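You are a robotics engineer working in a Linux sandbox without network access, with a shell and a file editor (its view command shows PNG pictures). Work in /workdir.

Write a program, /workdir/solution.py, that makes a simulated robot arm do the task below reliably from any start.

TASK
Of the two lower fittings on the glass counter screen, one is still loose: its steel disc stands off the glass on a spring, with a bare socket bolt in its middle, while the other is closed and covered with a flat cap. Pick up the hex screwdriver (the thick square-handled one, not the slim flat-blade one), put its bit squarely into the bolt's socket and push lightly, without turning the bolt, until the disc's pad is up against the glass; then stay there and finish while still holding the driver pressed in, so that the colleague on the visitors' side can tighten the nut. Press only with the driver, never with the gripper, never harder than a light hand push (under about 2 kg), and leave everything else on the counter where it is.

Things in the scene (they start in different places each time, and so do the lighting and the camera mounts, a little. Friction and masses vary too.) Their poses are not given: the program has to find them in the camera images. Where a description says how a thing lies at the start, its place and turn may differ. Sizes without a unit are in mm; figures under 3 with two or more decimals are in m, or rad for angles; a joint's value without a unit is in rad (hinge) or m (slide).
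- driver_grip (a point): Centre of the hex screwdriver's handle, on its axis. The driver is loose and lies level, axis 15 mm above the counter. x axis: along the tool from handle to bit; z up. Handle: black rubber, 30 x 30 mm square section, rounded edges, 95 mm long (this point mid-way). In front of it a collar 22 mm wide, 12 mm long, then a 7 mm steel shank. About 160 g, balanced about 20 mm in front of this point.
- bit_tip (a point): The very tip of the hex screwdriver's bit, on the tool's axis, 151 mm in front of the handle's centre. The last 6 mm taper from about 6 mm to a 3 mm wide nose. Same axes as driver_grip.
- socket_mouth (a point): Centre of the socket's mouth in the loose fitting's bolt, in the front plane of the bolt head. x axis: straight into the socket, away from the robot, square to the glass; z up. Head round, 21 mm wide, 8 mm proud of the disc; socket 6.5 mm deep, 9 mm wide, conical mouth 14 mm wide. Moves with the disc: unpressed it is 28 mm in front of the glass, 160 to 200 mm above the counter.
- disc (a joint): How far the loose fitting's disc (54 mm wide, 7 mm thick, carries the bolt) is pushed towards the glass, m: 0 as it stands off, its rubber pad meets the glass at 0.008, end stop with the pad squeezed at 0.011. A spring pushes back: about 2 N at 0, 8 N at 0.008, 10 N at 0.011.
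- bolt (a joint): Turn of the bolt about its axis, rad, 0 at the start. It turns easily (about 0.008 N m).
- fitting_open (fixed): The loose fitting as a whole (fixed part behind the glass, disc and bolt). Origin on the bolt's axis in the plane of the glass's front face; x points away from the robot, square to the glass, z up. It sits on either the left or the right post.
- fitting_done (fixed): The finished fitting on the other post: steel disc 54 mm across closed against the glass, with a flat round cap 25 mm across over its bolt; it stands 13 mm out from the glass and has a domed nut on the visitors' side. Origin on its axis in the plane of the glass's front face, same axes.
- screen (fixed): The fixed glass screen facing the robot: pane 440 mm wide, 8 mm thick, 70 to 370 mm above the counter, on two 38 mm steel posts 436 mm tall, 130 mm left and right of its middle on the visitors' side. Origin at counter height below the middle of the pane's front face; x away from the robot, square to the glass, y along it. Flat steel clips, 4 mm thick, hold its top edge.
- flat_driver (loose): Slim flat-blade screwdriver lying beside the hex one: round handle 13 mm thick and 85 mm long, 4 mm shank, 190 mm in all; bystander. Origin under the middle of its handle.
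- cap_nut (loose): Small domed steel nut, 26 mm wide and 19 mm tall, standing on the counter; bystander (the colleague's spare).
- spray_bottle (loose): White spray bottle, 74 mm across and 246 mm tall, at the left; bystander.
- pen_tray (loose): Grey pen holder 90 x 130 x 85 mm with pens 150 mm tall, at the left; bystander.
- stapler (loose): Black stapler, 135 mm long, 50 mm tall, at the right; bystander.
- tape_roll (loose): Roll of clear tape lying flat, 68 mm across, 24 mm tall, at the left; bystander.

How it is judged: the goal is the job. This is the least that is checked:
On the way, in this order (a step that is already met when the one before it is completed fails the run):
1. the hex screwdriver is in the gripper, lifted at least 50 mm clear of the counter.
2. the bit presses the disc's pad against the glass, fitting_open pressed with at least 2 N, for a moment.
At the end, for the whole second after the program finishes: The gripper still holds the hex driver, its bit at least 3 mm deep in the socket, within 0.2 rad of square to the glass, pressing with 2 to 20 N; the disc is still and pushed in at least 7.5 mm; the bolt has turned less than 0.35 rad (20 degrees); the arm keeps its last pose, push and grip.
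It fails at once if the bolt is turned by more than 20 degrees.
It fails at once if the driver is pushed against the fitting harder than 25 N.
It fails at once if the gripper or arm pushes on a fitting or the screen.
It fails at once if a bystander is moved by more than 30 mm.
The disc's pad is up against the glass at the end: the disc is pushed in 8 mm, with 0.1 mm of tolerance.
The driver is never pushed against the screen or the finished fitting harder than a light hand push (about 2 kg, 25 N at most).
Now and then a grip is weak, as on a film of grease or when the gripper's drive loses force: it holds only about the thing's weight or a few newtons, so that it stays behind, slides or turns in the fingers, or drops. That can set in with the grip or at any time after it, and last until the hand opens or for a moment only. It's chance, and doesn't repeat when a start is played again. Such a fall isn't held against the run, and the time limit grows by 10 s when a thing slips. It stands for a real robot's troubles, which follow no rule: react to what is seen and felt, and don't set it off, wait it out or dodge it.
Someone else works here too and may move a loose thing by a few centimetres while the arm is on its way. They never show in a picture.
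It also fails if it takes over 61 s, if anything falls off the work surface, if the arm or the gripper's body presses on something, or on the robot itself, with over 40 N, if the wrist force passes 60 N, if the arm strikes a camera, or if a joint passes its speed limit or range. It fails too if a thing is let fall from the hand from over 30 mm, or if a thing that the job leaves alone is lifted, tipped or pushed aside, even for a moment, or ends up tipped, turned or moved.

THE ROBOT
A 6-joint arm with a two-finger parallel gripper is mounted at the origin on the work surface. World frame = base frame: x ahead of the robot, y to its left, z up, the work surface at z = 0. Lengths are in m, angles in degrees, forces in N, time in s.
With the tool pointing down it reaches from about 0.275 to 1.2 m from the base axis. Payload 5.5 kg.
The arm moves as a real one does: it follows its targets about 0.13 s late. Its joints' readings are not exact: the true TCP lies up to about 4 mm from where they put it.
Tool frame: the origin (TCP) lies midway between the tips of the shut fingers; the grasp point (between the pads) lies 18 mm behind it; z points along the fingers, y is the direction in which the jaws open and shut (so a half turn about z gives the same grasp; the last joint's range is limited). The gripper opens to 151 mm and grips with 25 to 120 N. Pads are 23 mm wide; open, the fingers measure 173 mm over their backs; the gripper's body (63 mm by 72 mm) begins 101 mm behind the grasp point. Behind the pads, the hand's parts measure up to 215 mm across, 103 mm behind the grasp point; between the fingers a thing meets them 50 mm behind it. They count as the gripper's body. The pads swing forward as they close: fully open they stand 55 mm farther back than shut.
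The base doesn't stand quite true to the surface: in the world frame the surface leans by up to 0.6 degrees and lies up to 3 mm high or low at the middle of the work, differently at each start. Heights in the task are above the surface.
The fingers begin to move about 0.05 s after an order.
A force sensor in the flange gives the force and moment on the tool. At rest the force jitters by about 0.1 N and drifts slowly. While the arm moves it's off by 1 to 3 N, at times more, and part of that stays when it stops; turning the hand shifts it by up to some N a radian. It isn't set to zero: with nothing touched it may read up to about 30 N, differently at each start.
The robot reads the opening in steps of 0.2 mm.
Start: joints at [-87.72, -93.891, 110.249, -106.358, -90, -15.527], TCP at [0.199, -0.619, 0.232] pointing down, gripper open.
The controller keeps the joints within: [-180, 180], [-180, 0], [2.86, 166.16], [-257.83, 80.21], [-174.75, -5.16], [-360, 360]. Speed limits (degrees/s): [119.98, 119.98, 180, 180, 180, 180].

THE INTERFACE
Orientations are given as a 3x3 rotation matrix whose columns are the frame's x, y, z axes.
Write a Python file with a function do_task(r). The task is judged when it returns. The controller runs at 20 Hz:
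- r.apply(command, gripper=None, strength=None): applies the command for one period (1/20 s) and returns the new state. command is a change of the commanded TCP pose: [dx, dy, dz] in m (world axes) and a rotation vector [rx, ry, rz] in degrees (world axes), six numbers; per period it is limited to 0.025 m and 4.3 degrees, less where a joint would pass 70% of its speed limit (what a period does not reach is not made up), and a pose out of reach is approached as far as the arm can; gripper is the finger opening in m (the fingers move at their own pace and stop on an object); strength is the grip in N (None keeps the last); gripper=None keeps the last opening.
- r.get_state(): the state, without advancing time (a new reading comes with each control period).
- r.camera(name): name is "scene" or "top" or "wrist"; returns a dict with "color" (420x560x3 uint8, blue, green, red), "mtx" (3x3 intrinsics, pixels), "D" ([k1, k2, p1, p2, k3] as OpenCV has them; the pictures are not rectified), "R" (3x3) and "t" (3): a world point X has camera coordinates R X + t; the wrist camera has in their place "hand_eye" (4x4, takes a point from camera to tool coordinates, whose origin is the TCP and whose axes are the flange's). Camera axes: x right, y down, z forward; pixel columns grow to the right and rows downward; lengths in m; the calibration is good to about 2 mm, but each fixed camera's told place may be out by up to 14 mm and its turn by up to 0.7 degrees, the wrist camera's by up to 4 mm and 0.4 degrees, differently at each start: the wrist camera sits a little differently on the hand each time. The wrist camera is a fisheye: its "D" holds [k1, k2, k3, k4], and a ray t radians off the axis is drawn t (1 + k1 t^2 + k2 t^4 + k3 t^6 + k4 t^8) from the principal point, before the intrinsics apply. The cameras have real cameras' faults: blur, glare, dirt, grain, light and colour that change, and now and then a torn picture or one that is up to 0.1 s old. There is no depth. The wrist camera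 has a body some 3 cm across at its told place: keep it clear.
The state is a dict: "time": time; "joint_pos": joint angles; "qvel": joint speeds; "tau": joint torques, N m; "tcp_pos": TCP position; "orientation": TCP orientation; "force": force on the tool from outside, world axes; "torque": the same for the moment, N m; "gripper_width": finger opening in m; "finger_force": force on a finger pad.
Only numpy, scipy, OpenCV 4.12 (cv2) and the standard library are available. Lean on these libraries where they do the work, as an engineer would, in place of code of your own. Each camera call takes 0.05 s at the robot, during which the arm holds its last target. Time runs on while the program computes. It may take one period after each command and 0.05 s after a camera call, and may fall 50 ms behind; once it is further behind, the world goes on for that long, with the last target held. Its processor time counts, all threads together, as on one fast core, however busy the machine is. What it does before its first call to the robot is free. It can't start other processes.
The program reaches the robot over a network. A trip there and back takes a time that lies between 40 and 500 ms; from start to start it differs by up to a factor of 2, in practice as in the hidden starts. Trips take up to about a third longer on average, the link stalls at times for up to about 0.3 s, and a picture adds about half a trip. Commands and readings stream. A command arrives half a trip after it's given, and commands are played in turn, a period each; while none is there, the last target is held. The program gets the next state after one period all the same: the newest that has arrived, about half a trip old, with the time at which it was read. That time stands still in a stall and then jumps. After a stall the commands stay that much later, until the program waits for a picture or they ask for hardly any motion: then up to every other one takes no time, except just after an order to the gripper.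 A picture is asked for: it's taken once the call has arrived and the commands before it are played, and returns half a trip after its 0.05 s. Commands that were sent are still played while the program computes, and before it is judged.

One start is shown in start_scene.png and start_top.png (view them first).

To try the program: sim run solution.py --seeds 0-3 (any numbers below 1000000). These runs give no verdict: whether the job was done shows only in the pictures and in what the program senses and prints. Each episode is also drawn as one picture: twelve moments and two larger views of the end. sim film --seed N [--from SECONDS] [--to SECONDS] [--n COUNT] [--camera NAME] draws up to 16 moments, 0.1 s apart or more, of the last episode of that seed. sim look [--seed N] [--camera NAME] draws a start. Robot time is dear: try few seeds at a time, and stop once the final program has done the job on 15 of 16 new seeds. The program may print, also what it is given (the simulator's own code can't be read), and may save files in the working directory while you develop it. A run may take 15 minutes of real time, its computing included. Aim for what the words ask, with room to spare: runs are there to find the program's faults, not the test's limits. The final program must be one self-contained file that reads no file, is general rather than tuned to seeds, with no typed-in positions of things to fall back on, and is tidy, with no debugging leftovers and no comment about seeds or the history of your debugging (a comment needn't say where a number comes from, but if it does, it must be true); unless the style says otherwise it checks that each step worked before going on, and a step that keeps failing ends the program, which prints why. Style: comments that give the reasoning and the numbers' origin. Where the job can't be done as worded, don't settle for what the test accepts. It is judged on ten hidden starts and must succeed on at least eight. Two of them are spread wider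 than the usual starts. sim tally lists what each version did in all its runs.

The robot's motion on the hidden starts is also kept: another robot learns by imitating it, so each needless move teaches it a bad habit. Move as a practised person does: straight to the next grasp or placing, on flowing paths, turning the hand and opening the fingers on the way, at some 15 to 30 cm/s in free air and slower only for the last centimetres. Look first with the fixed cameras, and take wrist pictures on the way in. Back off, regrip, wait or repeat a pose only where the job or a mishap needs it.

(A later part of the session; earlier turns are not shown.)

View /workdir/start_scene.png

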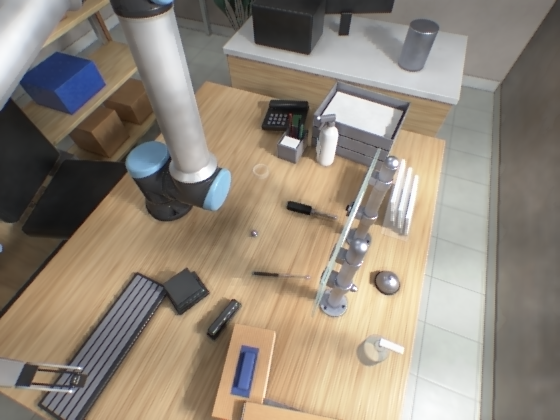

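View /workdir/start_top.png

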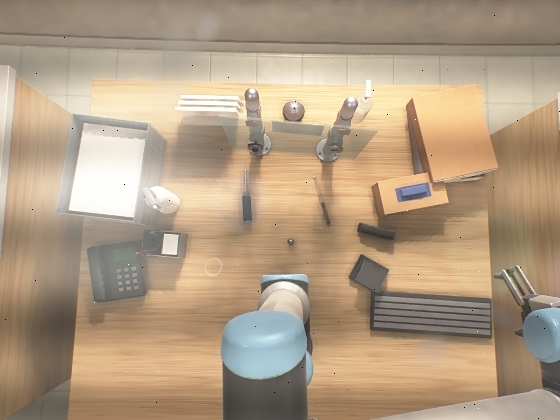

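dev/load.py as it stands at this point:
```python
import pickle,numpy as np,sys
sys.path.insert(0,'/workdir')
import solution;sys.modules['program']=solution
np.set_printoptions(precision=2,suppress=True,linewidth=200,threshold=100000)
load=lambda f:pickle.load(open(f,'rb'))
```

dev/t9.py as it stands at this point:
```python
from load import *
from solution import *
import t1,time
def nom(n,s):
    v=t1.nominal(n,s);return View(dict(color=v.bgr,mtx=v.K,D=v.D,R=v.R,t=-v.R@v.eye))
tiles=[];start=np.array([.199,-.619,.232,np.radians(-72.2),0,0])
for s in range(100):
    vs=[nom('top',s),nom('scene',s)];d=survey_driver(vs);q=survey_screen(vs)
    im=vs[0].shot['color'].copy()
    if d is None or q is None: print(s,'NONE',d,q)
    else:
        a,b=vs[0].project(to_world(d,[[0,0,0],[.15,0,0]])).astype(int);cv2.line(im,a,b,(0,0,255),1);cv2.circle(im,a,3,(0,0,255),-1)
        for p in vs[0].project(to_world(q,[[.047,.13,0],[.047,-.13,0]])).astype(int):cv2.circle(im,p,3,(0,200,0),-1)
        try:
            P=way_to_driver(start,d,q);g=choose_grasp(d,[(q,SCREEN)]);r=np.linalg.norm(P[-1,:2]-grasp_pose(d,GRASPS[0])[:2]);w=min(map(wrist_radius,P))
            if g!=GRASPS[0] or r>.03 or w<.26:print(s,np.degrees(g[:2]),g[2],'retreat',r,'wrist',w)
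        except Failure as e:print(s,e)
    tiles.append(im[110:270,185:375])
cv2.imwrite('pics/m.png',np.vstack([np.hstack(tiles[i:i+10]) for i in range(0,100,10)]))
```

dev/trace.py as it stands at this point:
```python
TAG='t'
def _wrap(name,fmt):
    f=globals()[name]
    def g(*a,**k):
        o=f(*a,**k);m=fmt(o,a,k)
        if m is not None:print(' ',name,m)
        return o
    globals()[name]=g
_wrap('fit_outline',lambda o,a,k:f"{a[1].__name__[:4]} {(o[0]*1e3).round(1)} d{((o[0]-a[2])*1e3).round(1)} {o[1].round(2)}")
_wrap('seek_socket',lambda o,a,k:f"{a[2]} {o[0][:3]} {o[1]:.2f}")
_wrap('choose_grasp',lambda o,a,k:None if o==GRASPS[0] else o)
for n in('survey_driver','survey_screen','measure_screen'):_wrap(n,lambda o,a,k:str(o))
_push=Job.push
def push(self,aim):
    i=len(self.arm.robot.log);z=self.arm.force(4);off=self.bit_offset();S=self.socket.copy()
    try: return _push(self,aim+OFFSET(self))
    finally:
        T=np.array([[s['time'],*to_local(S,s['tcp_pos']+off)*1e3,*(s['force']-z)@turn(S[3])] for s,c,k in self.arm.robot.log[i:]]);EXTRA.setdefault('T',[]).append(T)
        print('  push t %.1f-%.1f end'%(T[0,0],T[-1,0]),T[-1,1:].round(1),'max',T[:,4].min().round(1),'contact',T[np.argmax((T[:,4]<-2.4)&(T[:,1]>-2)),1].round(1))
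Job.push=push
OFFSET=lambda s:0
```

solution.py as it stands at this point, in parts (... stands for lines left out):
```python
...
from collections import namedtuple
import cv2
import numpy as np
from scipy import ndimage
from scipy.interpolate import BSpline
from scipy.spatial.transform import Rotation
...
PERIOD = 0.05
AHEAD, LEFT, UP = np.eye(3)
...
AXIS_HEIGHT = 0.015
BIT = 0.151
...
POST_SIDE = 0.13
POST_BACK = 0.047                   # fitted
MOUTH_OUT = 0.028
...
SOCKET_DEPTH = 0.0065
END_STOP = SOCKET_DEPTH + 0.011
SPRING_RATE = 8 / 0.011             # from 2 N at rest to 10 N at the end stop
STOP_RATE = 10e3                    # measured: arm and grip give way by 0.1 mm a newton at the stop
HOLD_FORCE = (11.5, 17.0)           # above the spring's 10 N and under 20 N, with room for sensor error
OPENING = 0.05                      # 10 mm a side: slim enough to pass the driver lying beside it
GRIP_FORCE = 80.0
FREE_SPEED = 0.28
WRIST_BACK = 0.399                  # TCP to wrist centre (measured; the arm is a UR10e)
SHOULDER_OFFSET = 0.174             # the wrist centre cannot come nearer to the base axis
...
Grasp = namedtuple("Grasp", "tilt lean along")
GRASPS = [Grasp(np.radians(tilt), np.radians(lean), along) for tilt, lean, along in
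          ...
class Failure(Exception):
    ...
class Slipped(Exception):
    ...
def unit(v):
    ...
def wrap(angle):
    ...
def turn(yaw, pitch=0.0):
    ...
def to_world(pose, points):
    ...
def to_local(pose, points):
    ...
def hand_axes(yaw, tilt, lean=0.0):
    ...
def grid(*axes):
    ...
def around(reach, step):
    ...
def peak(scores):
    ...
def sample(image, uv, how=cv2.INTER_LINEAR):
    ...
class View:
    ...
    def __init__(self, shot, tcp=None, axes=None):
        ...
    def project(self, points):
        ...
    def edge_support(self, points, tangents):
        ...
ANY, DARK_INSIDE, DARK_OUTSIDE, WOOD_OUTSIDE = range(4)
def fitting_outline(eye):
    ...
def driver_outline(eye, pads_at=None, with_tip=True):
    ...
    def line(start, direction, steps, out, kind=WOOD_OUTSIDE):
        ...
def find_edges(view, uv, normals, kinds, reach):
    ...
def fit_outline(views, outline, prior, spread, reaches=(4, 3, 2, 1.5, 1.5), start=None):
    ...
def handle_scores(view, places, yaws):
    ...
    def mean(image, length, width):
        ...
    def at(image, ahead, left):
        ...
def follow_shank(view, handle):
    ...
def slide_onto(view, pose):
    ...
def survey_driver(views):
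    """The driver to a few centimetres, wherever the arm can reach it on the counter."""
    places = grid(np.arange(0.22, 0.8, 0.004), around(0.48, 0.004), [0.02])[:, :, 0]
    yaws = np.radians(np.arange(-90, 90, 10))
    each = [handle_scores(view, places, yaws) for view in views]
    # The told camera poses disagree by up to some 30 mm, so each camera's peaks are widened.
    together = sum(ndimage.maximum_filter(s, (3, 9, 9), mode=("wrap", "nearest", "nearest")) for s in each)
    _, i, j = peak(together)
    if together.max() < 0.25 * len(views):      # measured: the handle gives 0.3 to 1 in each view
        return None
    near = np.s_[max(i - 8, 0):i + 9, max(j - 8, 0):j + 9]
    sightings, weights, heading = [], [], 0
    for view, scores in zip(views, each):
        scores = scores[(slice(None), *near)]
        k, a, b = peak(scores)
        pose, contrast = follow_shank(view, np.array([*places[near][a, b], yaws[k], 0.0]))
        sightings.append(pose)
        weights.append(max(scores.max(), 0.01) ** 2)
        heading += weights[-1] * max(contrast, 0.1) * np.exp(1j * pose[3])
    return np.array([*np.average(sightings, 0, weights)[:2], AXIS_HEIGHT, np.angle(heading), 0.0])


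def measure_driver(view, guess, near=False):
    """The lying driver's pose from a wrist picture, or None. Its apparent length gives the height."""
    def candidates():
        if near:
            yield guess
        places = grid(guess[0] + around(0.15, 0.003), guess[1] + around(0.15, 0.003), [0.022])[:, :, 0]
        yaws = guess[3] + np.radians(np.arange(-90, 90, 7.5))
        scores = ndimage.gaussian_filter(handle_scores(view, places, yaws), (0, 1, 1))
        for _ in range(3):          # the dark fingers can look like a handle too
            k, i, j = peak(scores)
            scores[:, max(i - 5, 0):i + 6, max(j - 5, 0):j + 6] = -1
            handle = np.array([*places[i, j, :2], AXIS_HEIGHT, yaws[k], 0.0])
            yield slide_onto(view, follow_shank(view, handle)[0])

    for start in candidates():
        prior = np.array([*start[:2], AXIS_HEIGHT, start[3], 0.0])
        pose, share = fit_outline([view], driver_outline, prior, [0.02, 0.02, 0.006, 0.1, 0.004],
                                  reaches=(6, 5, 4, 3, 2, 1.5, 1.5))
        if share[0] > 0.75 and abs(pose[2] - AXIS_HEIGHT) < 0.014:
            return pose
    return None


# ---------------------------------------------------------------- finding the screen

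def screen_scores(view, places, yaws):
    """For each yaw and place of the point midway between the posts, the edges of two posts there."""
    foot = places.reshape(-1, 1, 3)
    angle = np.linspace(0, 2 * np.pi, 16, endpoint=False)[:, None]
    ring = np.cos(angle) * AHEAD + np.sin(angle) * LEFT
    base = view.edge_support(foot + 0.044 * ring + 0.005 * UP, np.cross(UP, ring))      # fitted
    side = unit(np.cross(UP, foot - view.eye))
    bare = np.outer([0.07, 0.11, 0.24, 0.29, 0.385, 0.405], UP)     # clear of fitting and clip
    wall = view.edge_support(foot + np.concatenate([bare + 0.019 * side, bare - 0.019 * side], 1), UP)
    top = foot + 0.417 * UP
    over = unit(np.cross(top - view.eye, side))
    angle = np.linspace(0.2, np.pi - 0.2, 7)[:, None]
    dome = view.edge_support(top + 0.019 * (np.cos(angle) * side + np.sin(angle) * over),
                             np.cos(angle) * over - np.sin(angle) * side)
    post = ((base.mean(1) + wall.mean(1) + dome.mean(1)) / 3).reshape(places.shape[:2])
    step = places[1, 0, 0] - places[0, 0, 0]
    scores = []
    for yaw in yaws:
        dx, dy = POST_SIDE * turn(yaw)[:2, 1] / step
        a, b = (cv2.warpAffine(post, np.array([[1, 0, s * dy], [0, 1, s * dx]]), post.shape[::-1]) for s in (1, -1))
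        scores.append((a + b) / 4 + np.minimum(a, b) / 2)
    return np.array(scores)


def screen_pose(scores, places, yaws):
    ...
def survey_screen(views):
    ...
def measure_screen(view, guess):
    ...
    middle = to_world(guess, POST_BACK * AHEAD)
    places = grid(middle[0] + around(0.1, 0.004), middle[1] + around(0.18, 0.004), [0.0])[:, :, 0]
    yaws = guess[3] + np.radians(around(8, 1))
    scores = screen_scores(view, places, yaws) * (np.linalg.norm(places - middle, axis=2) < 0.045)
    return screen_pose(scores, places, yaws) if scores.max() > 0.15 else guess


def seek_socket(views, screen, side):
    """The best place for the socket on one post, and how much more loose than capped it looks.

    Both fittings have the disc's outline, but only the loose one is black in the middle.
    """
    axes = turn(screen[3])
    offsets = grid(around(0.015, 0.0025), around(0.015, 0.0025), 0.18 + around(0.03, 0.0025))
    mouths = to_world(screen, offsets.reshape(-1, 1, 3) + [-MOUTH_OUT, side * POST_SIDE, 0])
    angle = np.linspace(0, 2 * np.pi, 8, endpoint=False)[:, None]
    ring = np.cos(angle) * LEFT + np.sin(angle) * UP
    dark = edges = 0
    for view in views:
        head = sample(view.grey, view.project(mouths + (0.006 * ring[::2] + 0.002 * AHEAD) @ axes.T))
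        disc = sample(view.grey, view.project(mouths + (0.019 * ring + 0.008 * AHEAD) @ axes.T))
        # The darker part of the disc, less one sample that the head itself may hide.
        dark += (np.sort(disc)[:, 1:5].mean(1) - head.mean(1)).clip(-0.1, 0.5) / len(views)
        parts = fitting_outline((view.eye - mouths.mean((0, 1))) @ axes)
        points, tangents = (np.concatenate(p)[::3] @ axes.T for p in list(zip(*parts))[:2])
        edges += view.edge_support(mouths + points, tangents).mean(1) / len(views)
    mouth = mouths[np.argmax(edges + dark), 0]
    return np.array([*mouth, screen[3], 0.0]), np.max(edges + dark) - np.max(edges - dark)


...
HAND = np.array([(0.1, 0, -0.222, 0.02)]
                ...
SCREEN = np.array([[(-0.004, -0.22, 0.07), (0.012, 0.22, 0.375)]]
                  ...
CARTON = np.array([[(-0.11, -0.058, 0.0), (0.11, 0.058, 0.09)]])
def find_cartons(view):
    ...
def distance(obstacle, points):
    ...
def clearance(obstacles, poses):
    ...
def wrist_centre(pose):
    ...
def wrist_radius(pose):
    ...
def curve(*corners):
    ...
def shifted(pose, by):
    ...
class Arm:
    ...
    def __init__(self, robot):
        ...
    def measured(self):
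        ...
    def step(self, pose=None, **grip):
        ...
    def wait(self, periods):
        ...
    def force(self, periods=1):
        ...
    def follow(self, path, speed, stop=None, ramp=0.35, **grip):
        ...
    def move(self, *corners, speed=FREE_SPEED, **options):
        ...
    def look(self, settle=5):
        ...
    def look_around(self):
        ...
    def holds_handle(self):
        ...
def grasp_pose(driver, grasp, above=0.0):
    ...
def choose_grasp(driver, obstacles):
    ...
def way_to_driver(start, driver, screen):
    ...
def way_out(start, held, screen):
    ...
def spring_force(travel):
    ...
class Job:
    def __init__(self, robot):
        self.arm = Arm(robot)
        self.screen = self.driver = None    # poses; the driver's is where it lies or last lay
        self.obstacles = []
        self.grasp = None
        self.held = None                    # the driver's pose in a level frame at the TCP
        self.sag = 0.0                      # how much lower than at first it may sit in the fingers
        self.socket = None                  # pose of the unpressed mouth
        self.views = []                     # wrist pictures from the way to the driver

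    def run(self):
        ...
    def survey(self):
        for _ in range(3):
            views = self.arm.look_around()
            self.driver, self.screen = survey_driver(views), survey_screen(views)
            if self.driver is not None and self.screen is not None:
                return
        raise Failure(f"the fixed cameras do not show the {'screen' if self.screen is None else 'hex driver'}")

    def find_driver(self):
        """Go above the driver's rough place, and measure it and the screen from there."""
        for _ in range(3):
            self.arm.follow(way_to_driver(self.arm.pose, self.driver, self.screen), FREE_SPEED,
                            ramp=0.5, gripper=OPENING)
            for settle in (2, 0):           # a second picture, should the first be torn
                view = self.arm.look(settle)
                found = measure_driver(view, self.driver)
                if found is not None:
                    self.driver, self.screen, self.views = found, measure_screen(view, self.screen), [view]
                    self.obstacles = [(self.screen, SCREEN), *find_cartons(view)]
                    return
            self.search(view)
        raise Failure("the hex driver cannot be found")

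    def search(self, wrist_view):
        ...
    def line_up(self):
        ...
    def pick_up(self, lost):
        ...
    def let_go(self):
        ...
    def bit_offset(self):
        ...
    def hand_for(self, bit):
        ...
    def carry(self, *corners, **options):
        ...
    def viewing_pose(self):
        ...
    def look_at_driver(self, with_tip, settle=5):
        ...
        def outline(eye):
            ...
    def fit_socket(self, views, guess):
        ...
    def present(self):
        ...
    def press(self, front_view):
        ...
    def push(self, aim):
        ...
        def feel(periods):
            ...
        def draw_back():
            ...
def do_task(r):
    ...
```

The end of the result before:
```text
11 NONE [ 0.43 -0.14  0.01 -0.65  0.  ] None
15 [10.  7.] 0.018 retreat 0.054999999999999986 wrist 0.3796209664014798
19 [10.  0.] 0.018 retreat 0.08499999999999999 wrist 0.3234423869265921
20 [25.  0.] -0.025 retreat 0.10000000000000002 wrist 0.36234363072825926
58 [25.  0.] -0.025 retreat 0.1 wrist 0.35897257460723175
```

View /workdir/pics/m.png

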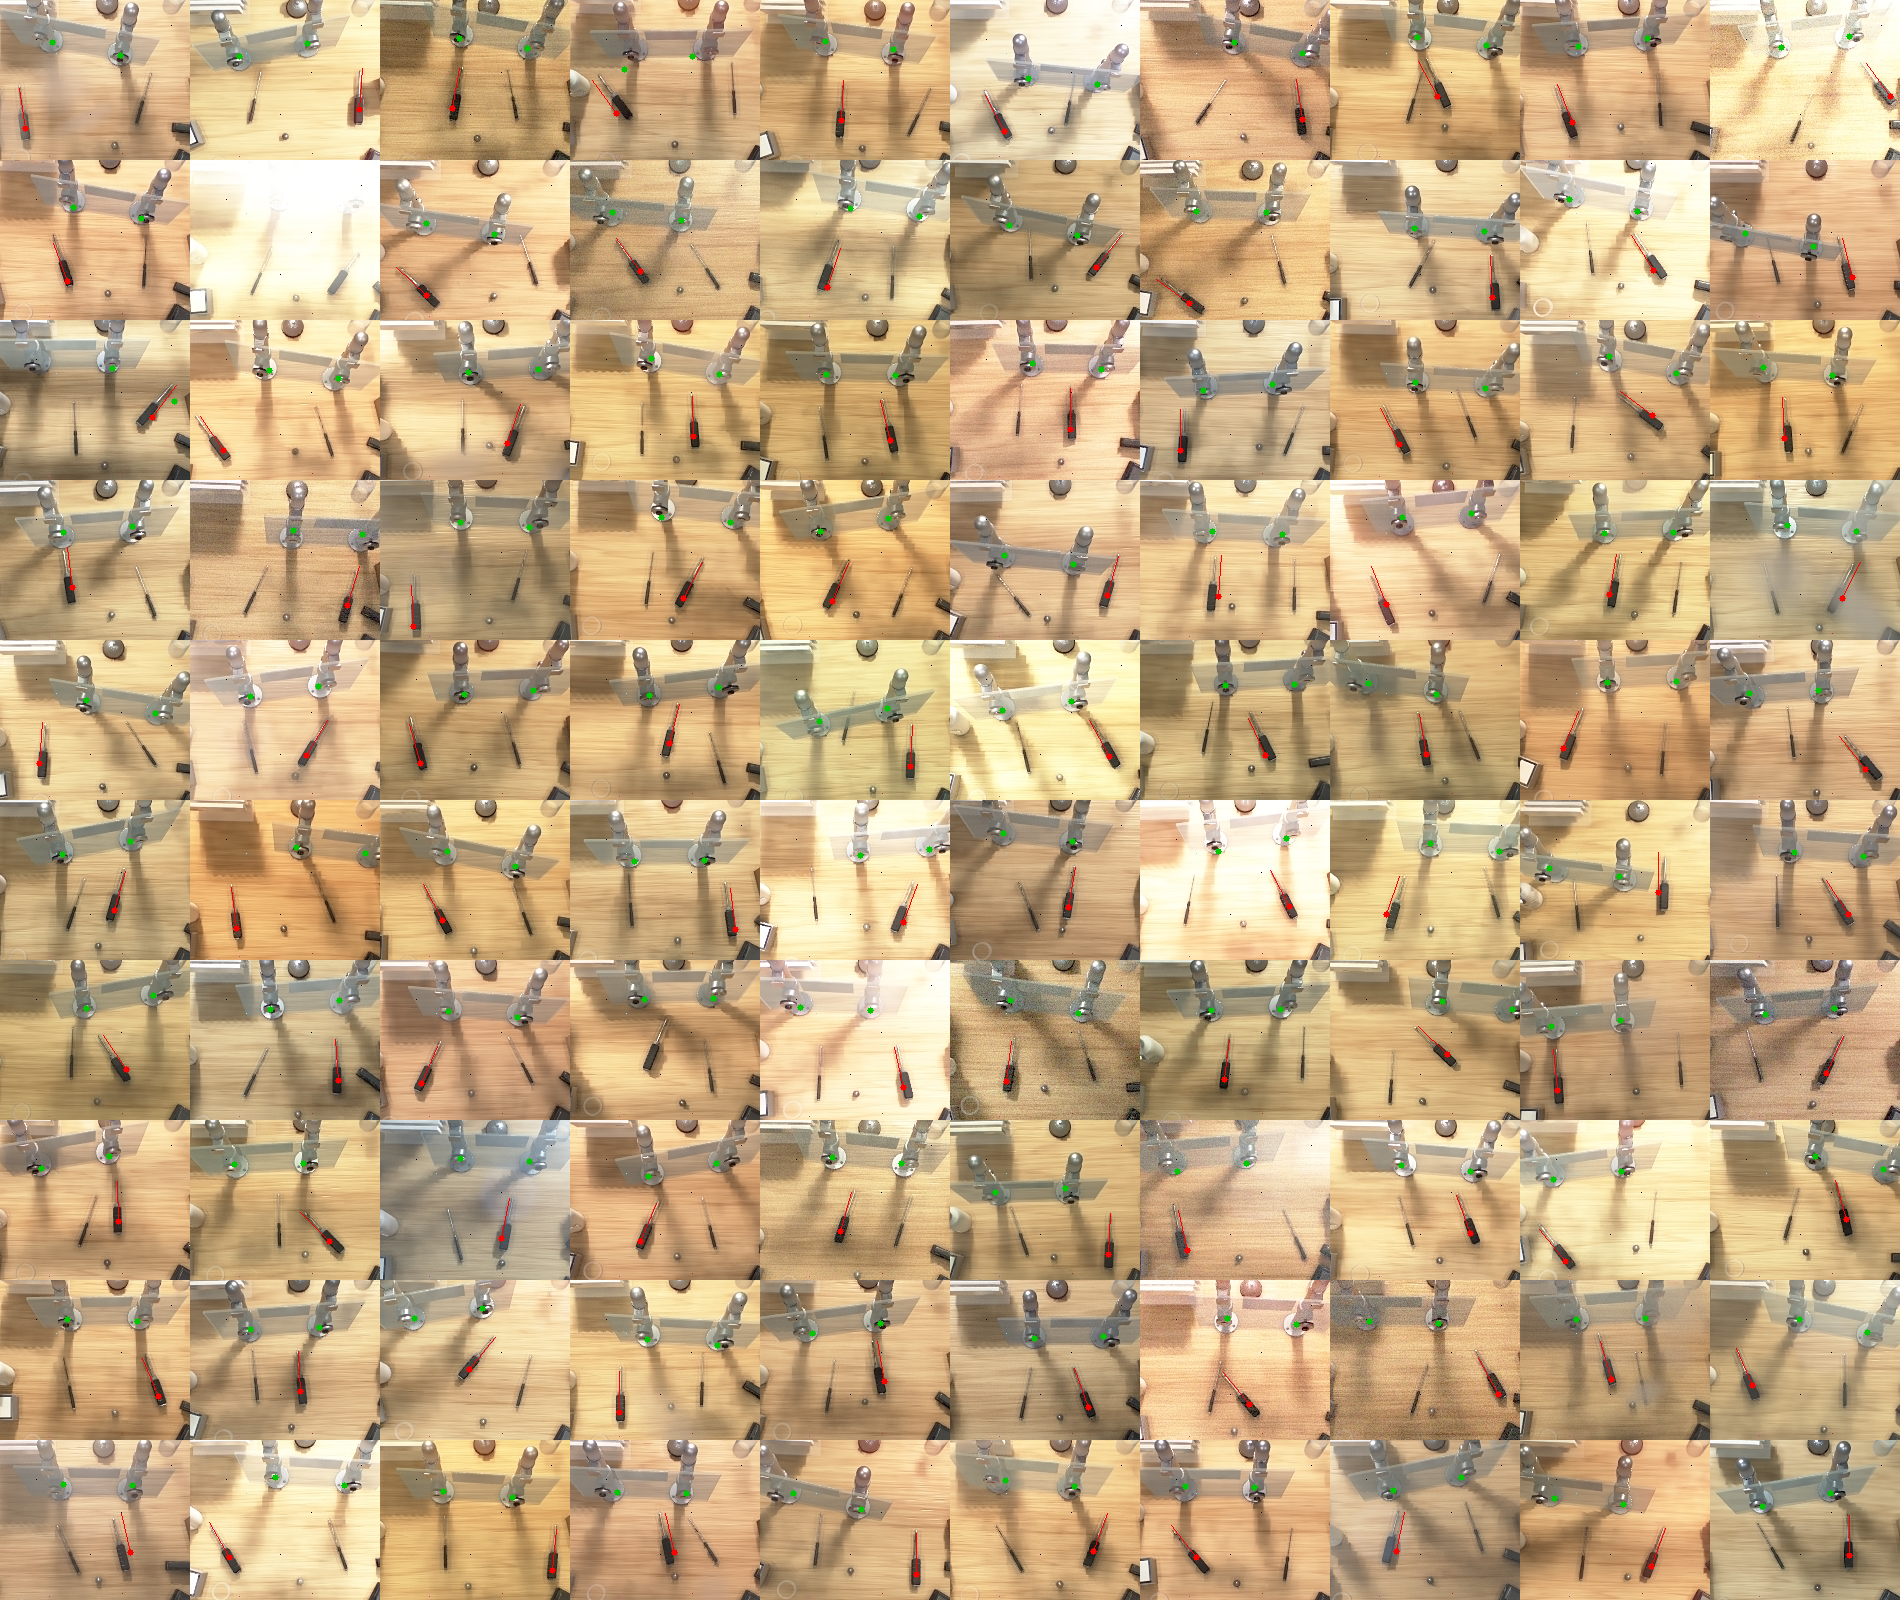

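```bash
cd /workdir; python3 - <<'E'
s=open('solution.py').read()
def rep(a,b,n=1):
    global s
    assert s.count(a)==n,(a,s.count(a));s=s.replace(a,b)
a=s.index("    _, i, j = peak(together)");b=s.index("def measure_driver")
s=s[:a]+'''    best, best_merit = None, 0.1 * len(views)
    for _ in range(4):              # other dark things can look like a handle, but have no shank
        _, i, j = peak(together)
        near = np.s_[:, max(i - 8, 0):i + 9, max(j - 8, 0):j + 9]
        together[:, max(i - 15, 0):i + 16, max(j - 15, 0):j + 16] = -1
        sightings, merits = [], []
        for view, scores in zip(views, each):
            k, a, b = peak(scores[near])
            pose, contrast = follow_shank(view, np.array([*places[near[1:]][a, b], yaws[k], 0.0]))
            sightings.append(pose)
            merits.append(max(scores[near].max(), 0.01) * np.interp(contrast, [0, 12], [0.3, 1]))
        if sum(merits) > best_merit:
            sightings, weights, best_merit = np.array(sightings), np.square(merits), sum(merits)
            best = np.array([*np.average(sightings[:, :2], 0, weights), AXIS_HEIGHT,
                             np.angle(weights @ np.exp(1j * sightings[:, 3])), 0.0])
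    return best


'''+s[b:]
a=s.index("def screen_scores");b=s.index("def seek_socket")
s=s[:a]+'''# Where the point midway between the posts is sought: anywhere in front of the robot.
SCREEN_STEP = 0.005
SCREEN_PLACES = grid(np.arange(0.45, 0.92, SCREEN_STEP), around(0.42, SCREEN_STEP), [0.0])[:, :, 0]
SCREEN_YAWS = np.radians(around(36, 1.5))


def screen_scores(view):
    """For each yaw and place of the screen, how well the edges of two posts there show."""
    foot = SCREEN_PLACES.reshape(-1, 1, 3)
    angle = np.linspace(0, 2 * np.pi, 16, endpoint=False)[:, None]
    ring = np.cos(angle) * AHEAD + np.sin(angle) * LEFT
    base = view.edge_support(foot + 0.044 * ring + 0.005 * UP, np.cross(UP, ring))      # fitted
    side = unit(np.cross(UP, foot - view.eye))
    bare = np.outer([0.07, 0.11, 0.24, 0.29, 0.385, 0.405], UP)     # clear of fitting and clip
    wall = view.edge_support(foot + np.concatenate([bare + 0.019 * side, bare - 0.019 * side], 1), UP)
    top = foot + 0.417 * UP
    over = unit(np.cross(top - view.eye, side))
    angle = np.linspace(0.2, np.pi - 0.2, 7)[:, None]
    dome = view.edge_support(top + 0.019 * (np.cos(angle) * side + np.sin(angle) * over),
                             np.cos(angle) * over - np.sin(angle) * side)
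    post = ((base.mean(1) + wall.mean(1) + dome.mean(1)) / 3).reshape(SCREEN_PLACES.shape[:2])
    scores = []
    for yaw in SCREEN_YAWS:
        dx, dy = POST_SIDE * turn(yaw)[:2, 1] / SCREEN_STEP
        left, right = (cv2.warpAffine(post, np.array([[1, 0, s * dy], [0, 1, s * dx]]), post.shape[::-1])
                       for s in (1, -1))
        scores.append(0.1 * (left + right) + 0.8 * np.minimum(left, right))     # one post is not enough
    return np.array(scores)


def survey_screen(views):
    """The fixed cameras' scores for the screen, with peaks widened for their calibration errors."""
    together = np.mean([ndimage.maximum_filter(screen_scores(view), (5, 7, 7)) for view in views], 0)
    return ndimage.gaussian_filter(together, 1.5)


def screen_pose(scores):
    k, i, j = peak(scores)
    return np.array([*(SCREEN_PLACES[i, j] - POST_BACK * turn(SCREEN_YAWS[k])[:, 0]), SCREEN_YAWS[k], 0.0])


'''+s[b:]
rep('''            self.driver, self.screen = survey_driver(views), survey_screen(views)
            if self.driver is not None and self.screen is not None:
                return
        raise Failure(f"the fixed cameras do not show the {'screen' if self.screen is None else 'hex driver'}")''','''            self.driver, self.screen_map = survey_driver(views), survey_screen(views)
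            if self.driver is not None and self.screen_map.max() > 0.1:
                self.screen = screen_pose(self.screen_map)
                return
        raise Failure(f"the fixed cameras do not show the {'hex driver' if self.driver is None else 'screen'}")''')
rep('''self.driver, self.screen, self.views = found, measure_screen(view, self.screen), [view]
''','''self.driver, self.views = found, [view]
                    self.screen = screen_pose(screen_scores(view) + self.screen_map)
''')
rep('''        self.obstacles = []
''','''        self.screen_map = None              # the fixed cameras' scores for the screen's pose
        self.obstacles = []
''')
open('solution.py','w').write(s)
t=open('dev/t9.py').read().replace("q=survey_screen(vs)","M=survey_screen(vs);q=screen_pose(M);k,i,j=peak(M);m=M.max();M[:,max(i-12,0):i+13,max(j-12,0):j+13]=0;m2=M.max()\n    if m2>.85*m or m<.2:print(s,'screen',m,m2)")
open('dev/t9.py','w').write(t)
t=open('dev/trace.py').read().replace("'survey_screen','measure_screen'","'screen_pose','find_cartons'").replace("lambda o,a,k:str(o))","lambda o,a,k:str([c[0] for c in o] if isinstance(o,list) else o))")
open('dev/trace.py','w').write(t)
E
python3 dev/t9.py
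cat > dev/t10.py <<'E'
from load import *
from solution import *
import solution,glob,time
np.set_printoptions(precision=3)
f0=solution.fit_outline
def fo(*a,**k):
    o=f0(*a,**k);print('    fit',o[0]*1e3,o[1]);return o
solution.fit_outline=fo
for f in sorted(glob.glob('data/r_[te]*')):
    log,shots,E=load(f);F=[View(s[1]) for s in shots[:2]];W=[View(s[1],s[2]['tcp_pos'],s[2]['orientation']) for s in shots if s[0]=='wrist']
    t=time.time();d=survey_driver(F);M=survey_screen(F);t1=time.time();S=screen_scores(W[0])
    print(f,screen_pose(M),screen_pose(M+S),M.max(),S.max(),(M+S).max(),[c[0] for c in find_cartons(W[0])]);d=measure_driver(W[0],d);print(t1-t,time.time()-t1);measure_driver(W[1],d,True)
E
python3 dev/t10.py
```

View /workdir/pics/m.png

```text
3 screen 0.17116272800569254 0.152993902282717
11 screen 0.15183038770829066 0.12344922245856704
15 [10.  7.] 0.018 retreat 0.07000000000000002 wrist 0.36286429619469107
19 [10.  0.] 0.018 retreat 0.08499999999999999 wrist 0.3257239066235301
20 screen 0.18938728965303075 0.168013292693926
35 [10.  0.] 0.018 retreat 0.040000000000000015 wrist 0.389173749464597
58 [20.  7.] 0.0 retreat 0.09999999999999998 wrist 0.3587148783233038
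65 screen 0.15943823849994002 0.1465136181670592
Traceback (most recent call last):
  File "/workdir/dev/t10.py", line 10, in <module>
    log,shots,E=load(f);F=[View(s[1]) for s in shots[:2]];W=[View(s[1],s[2]['tcp_pos'],s[2]['orientation']) for s in shots if s[0]=='wrist']
                ~~~~^^^
  File "/workdir/dev/load.py", line 5, in <lambda>
    load=lambda f:pickle.load(open(f,'rb'))
                  ~~~~~~~~~~~^^^^^^^^^^^^^^
TypeError: Grasp.__new__() missing 1 required positional argument: 'along'
```

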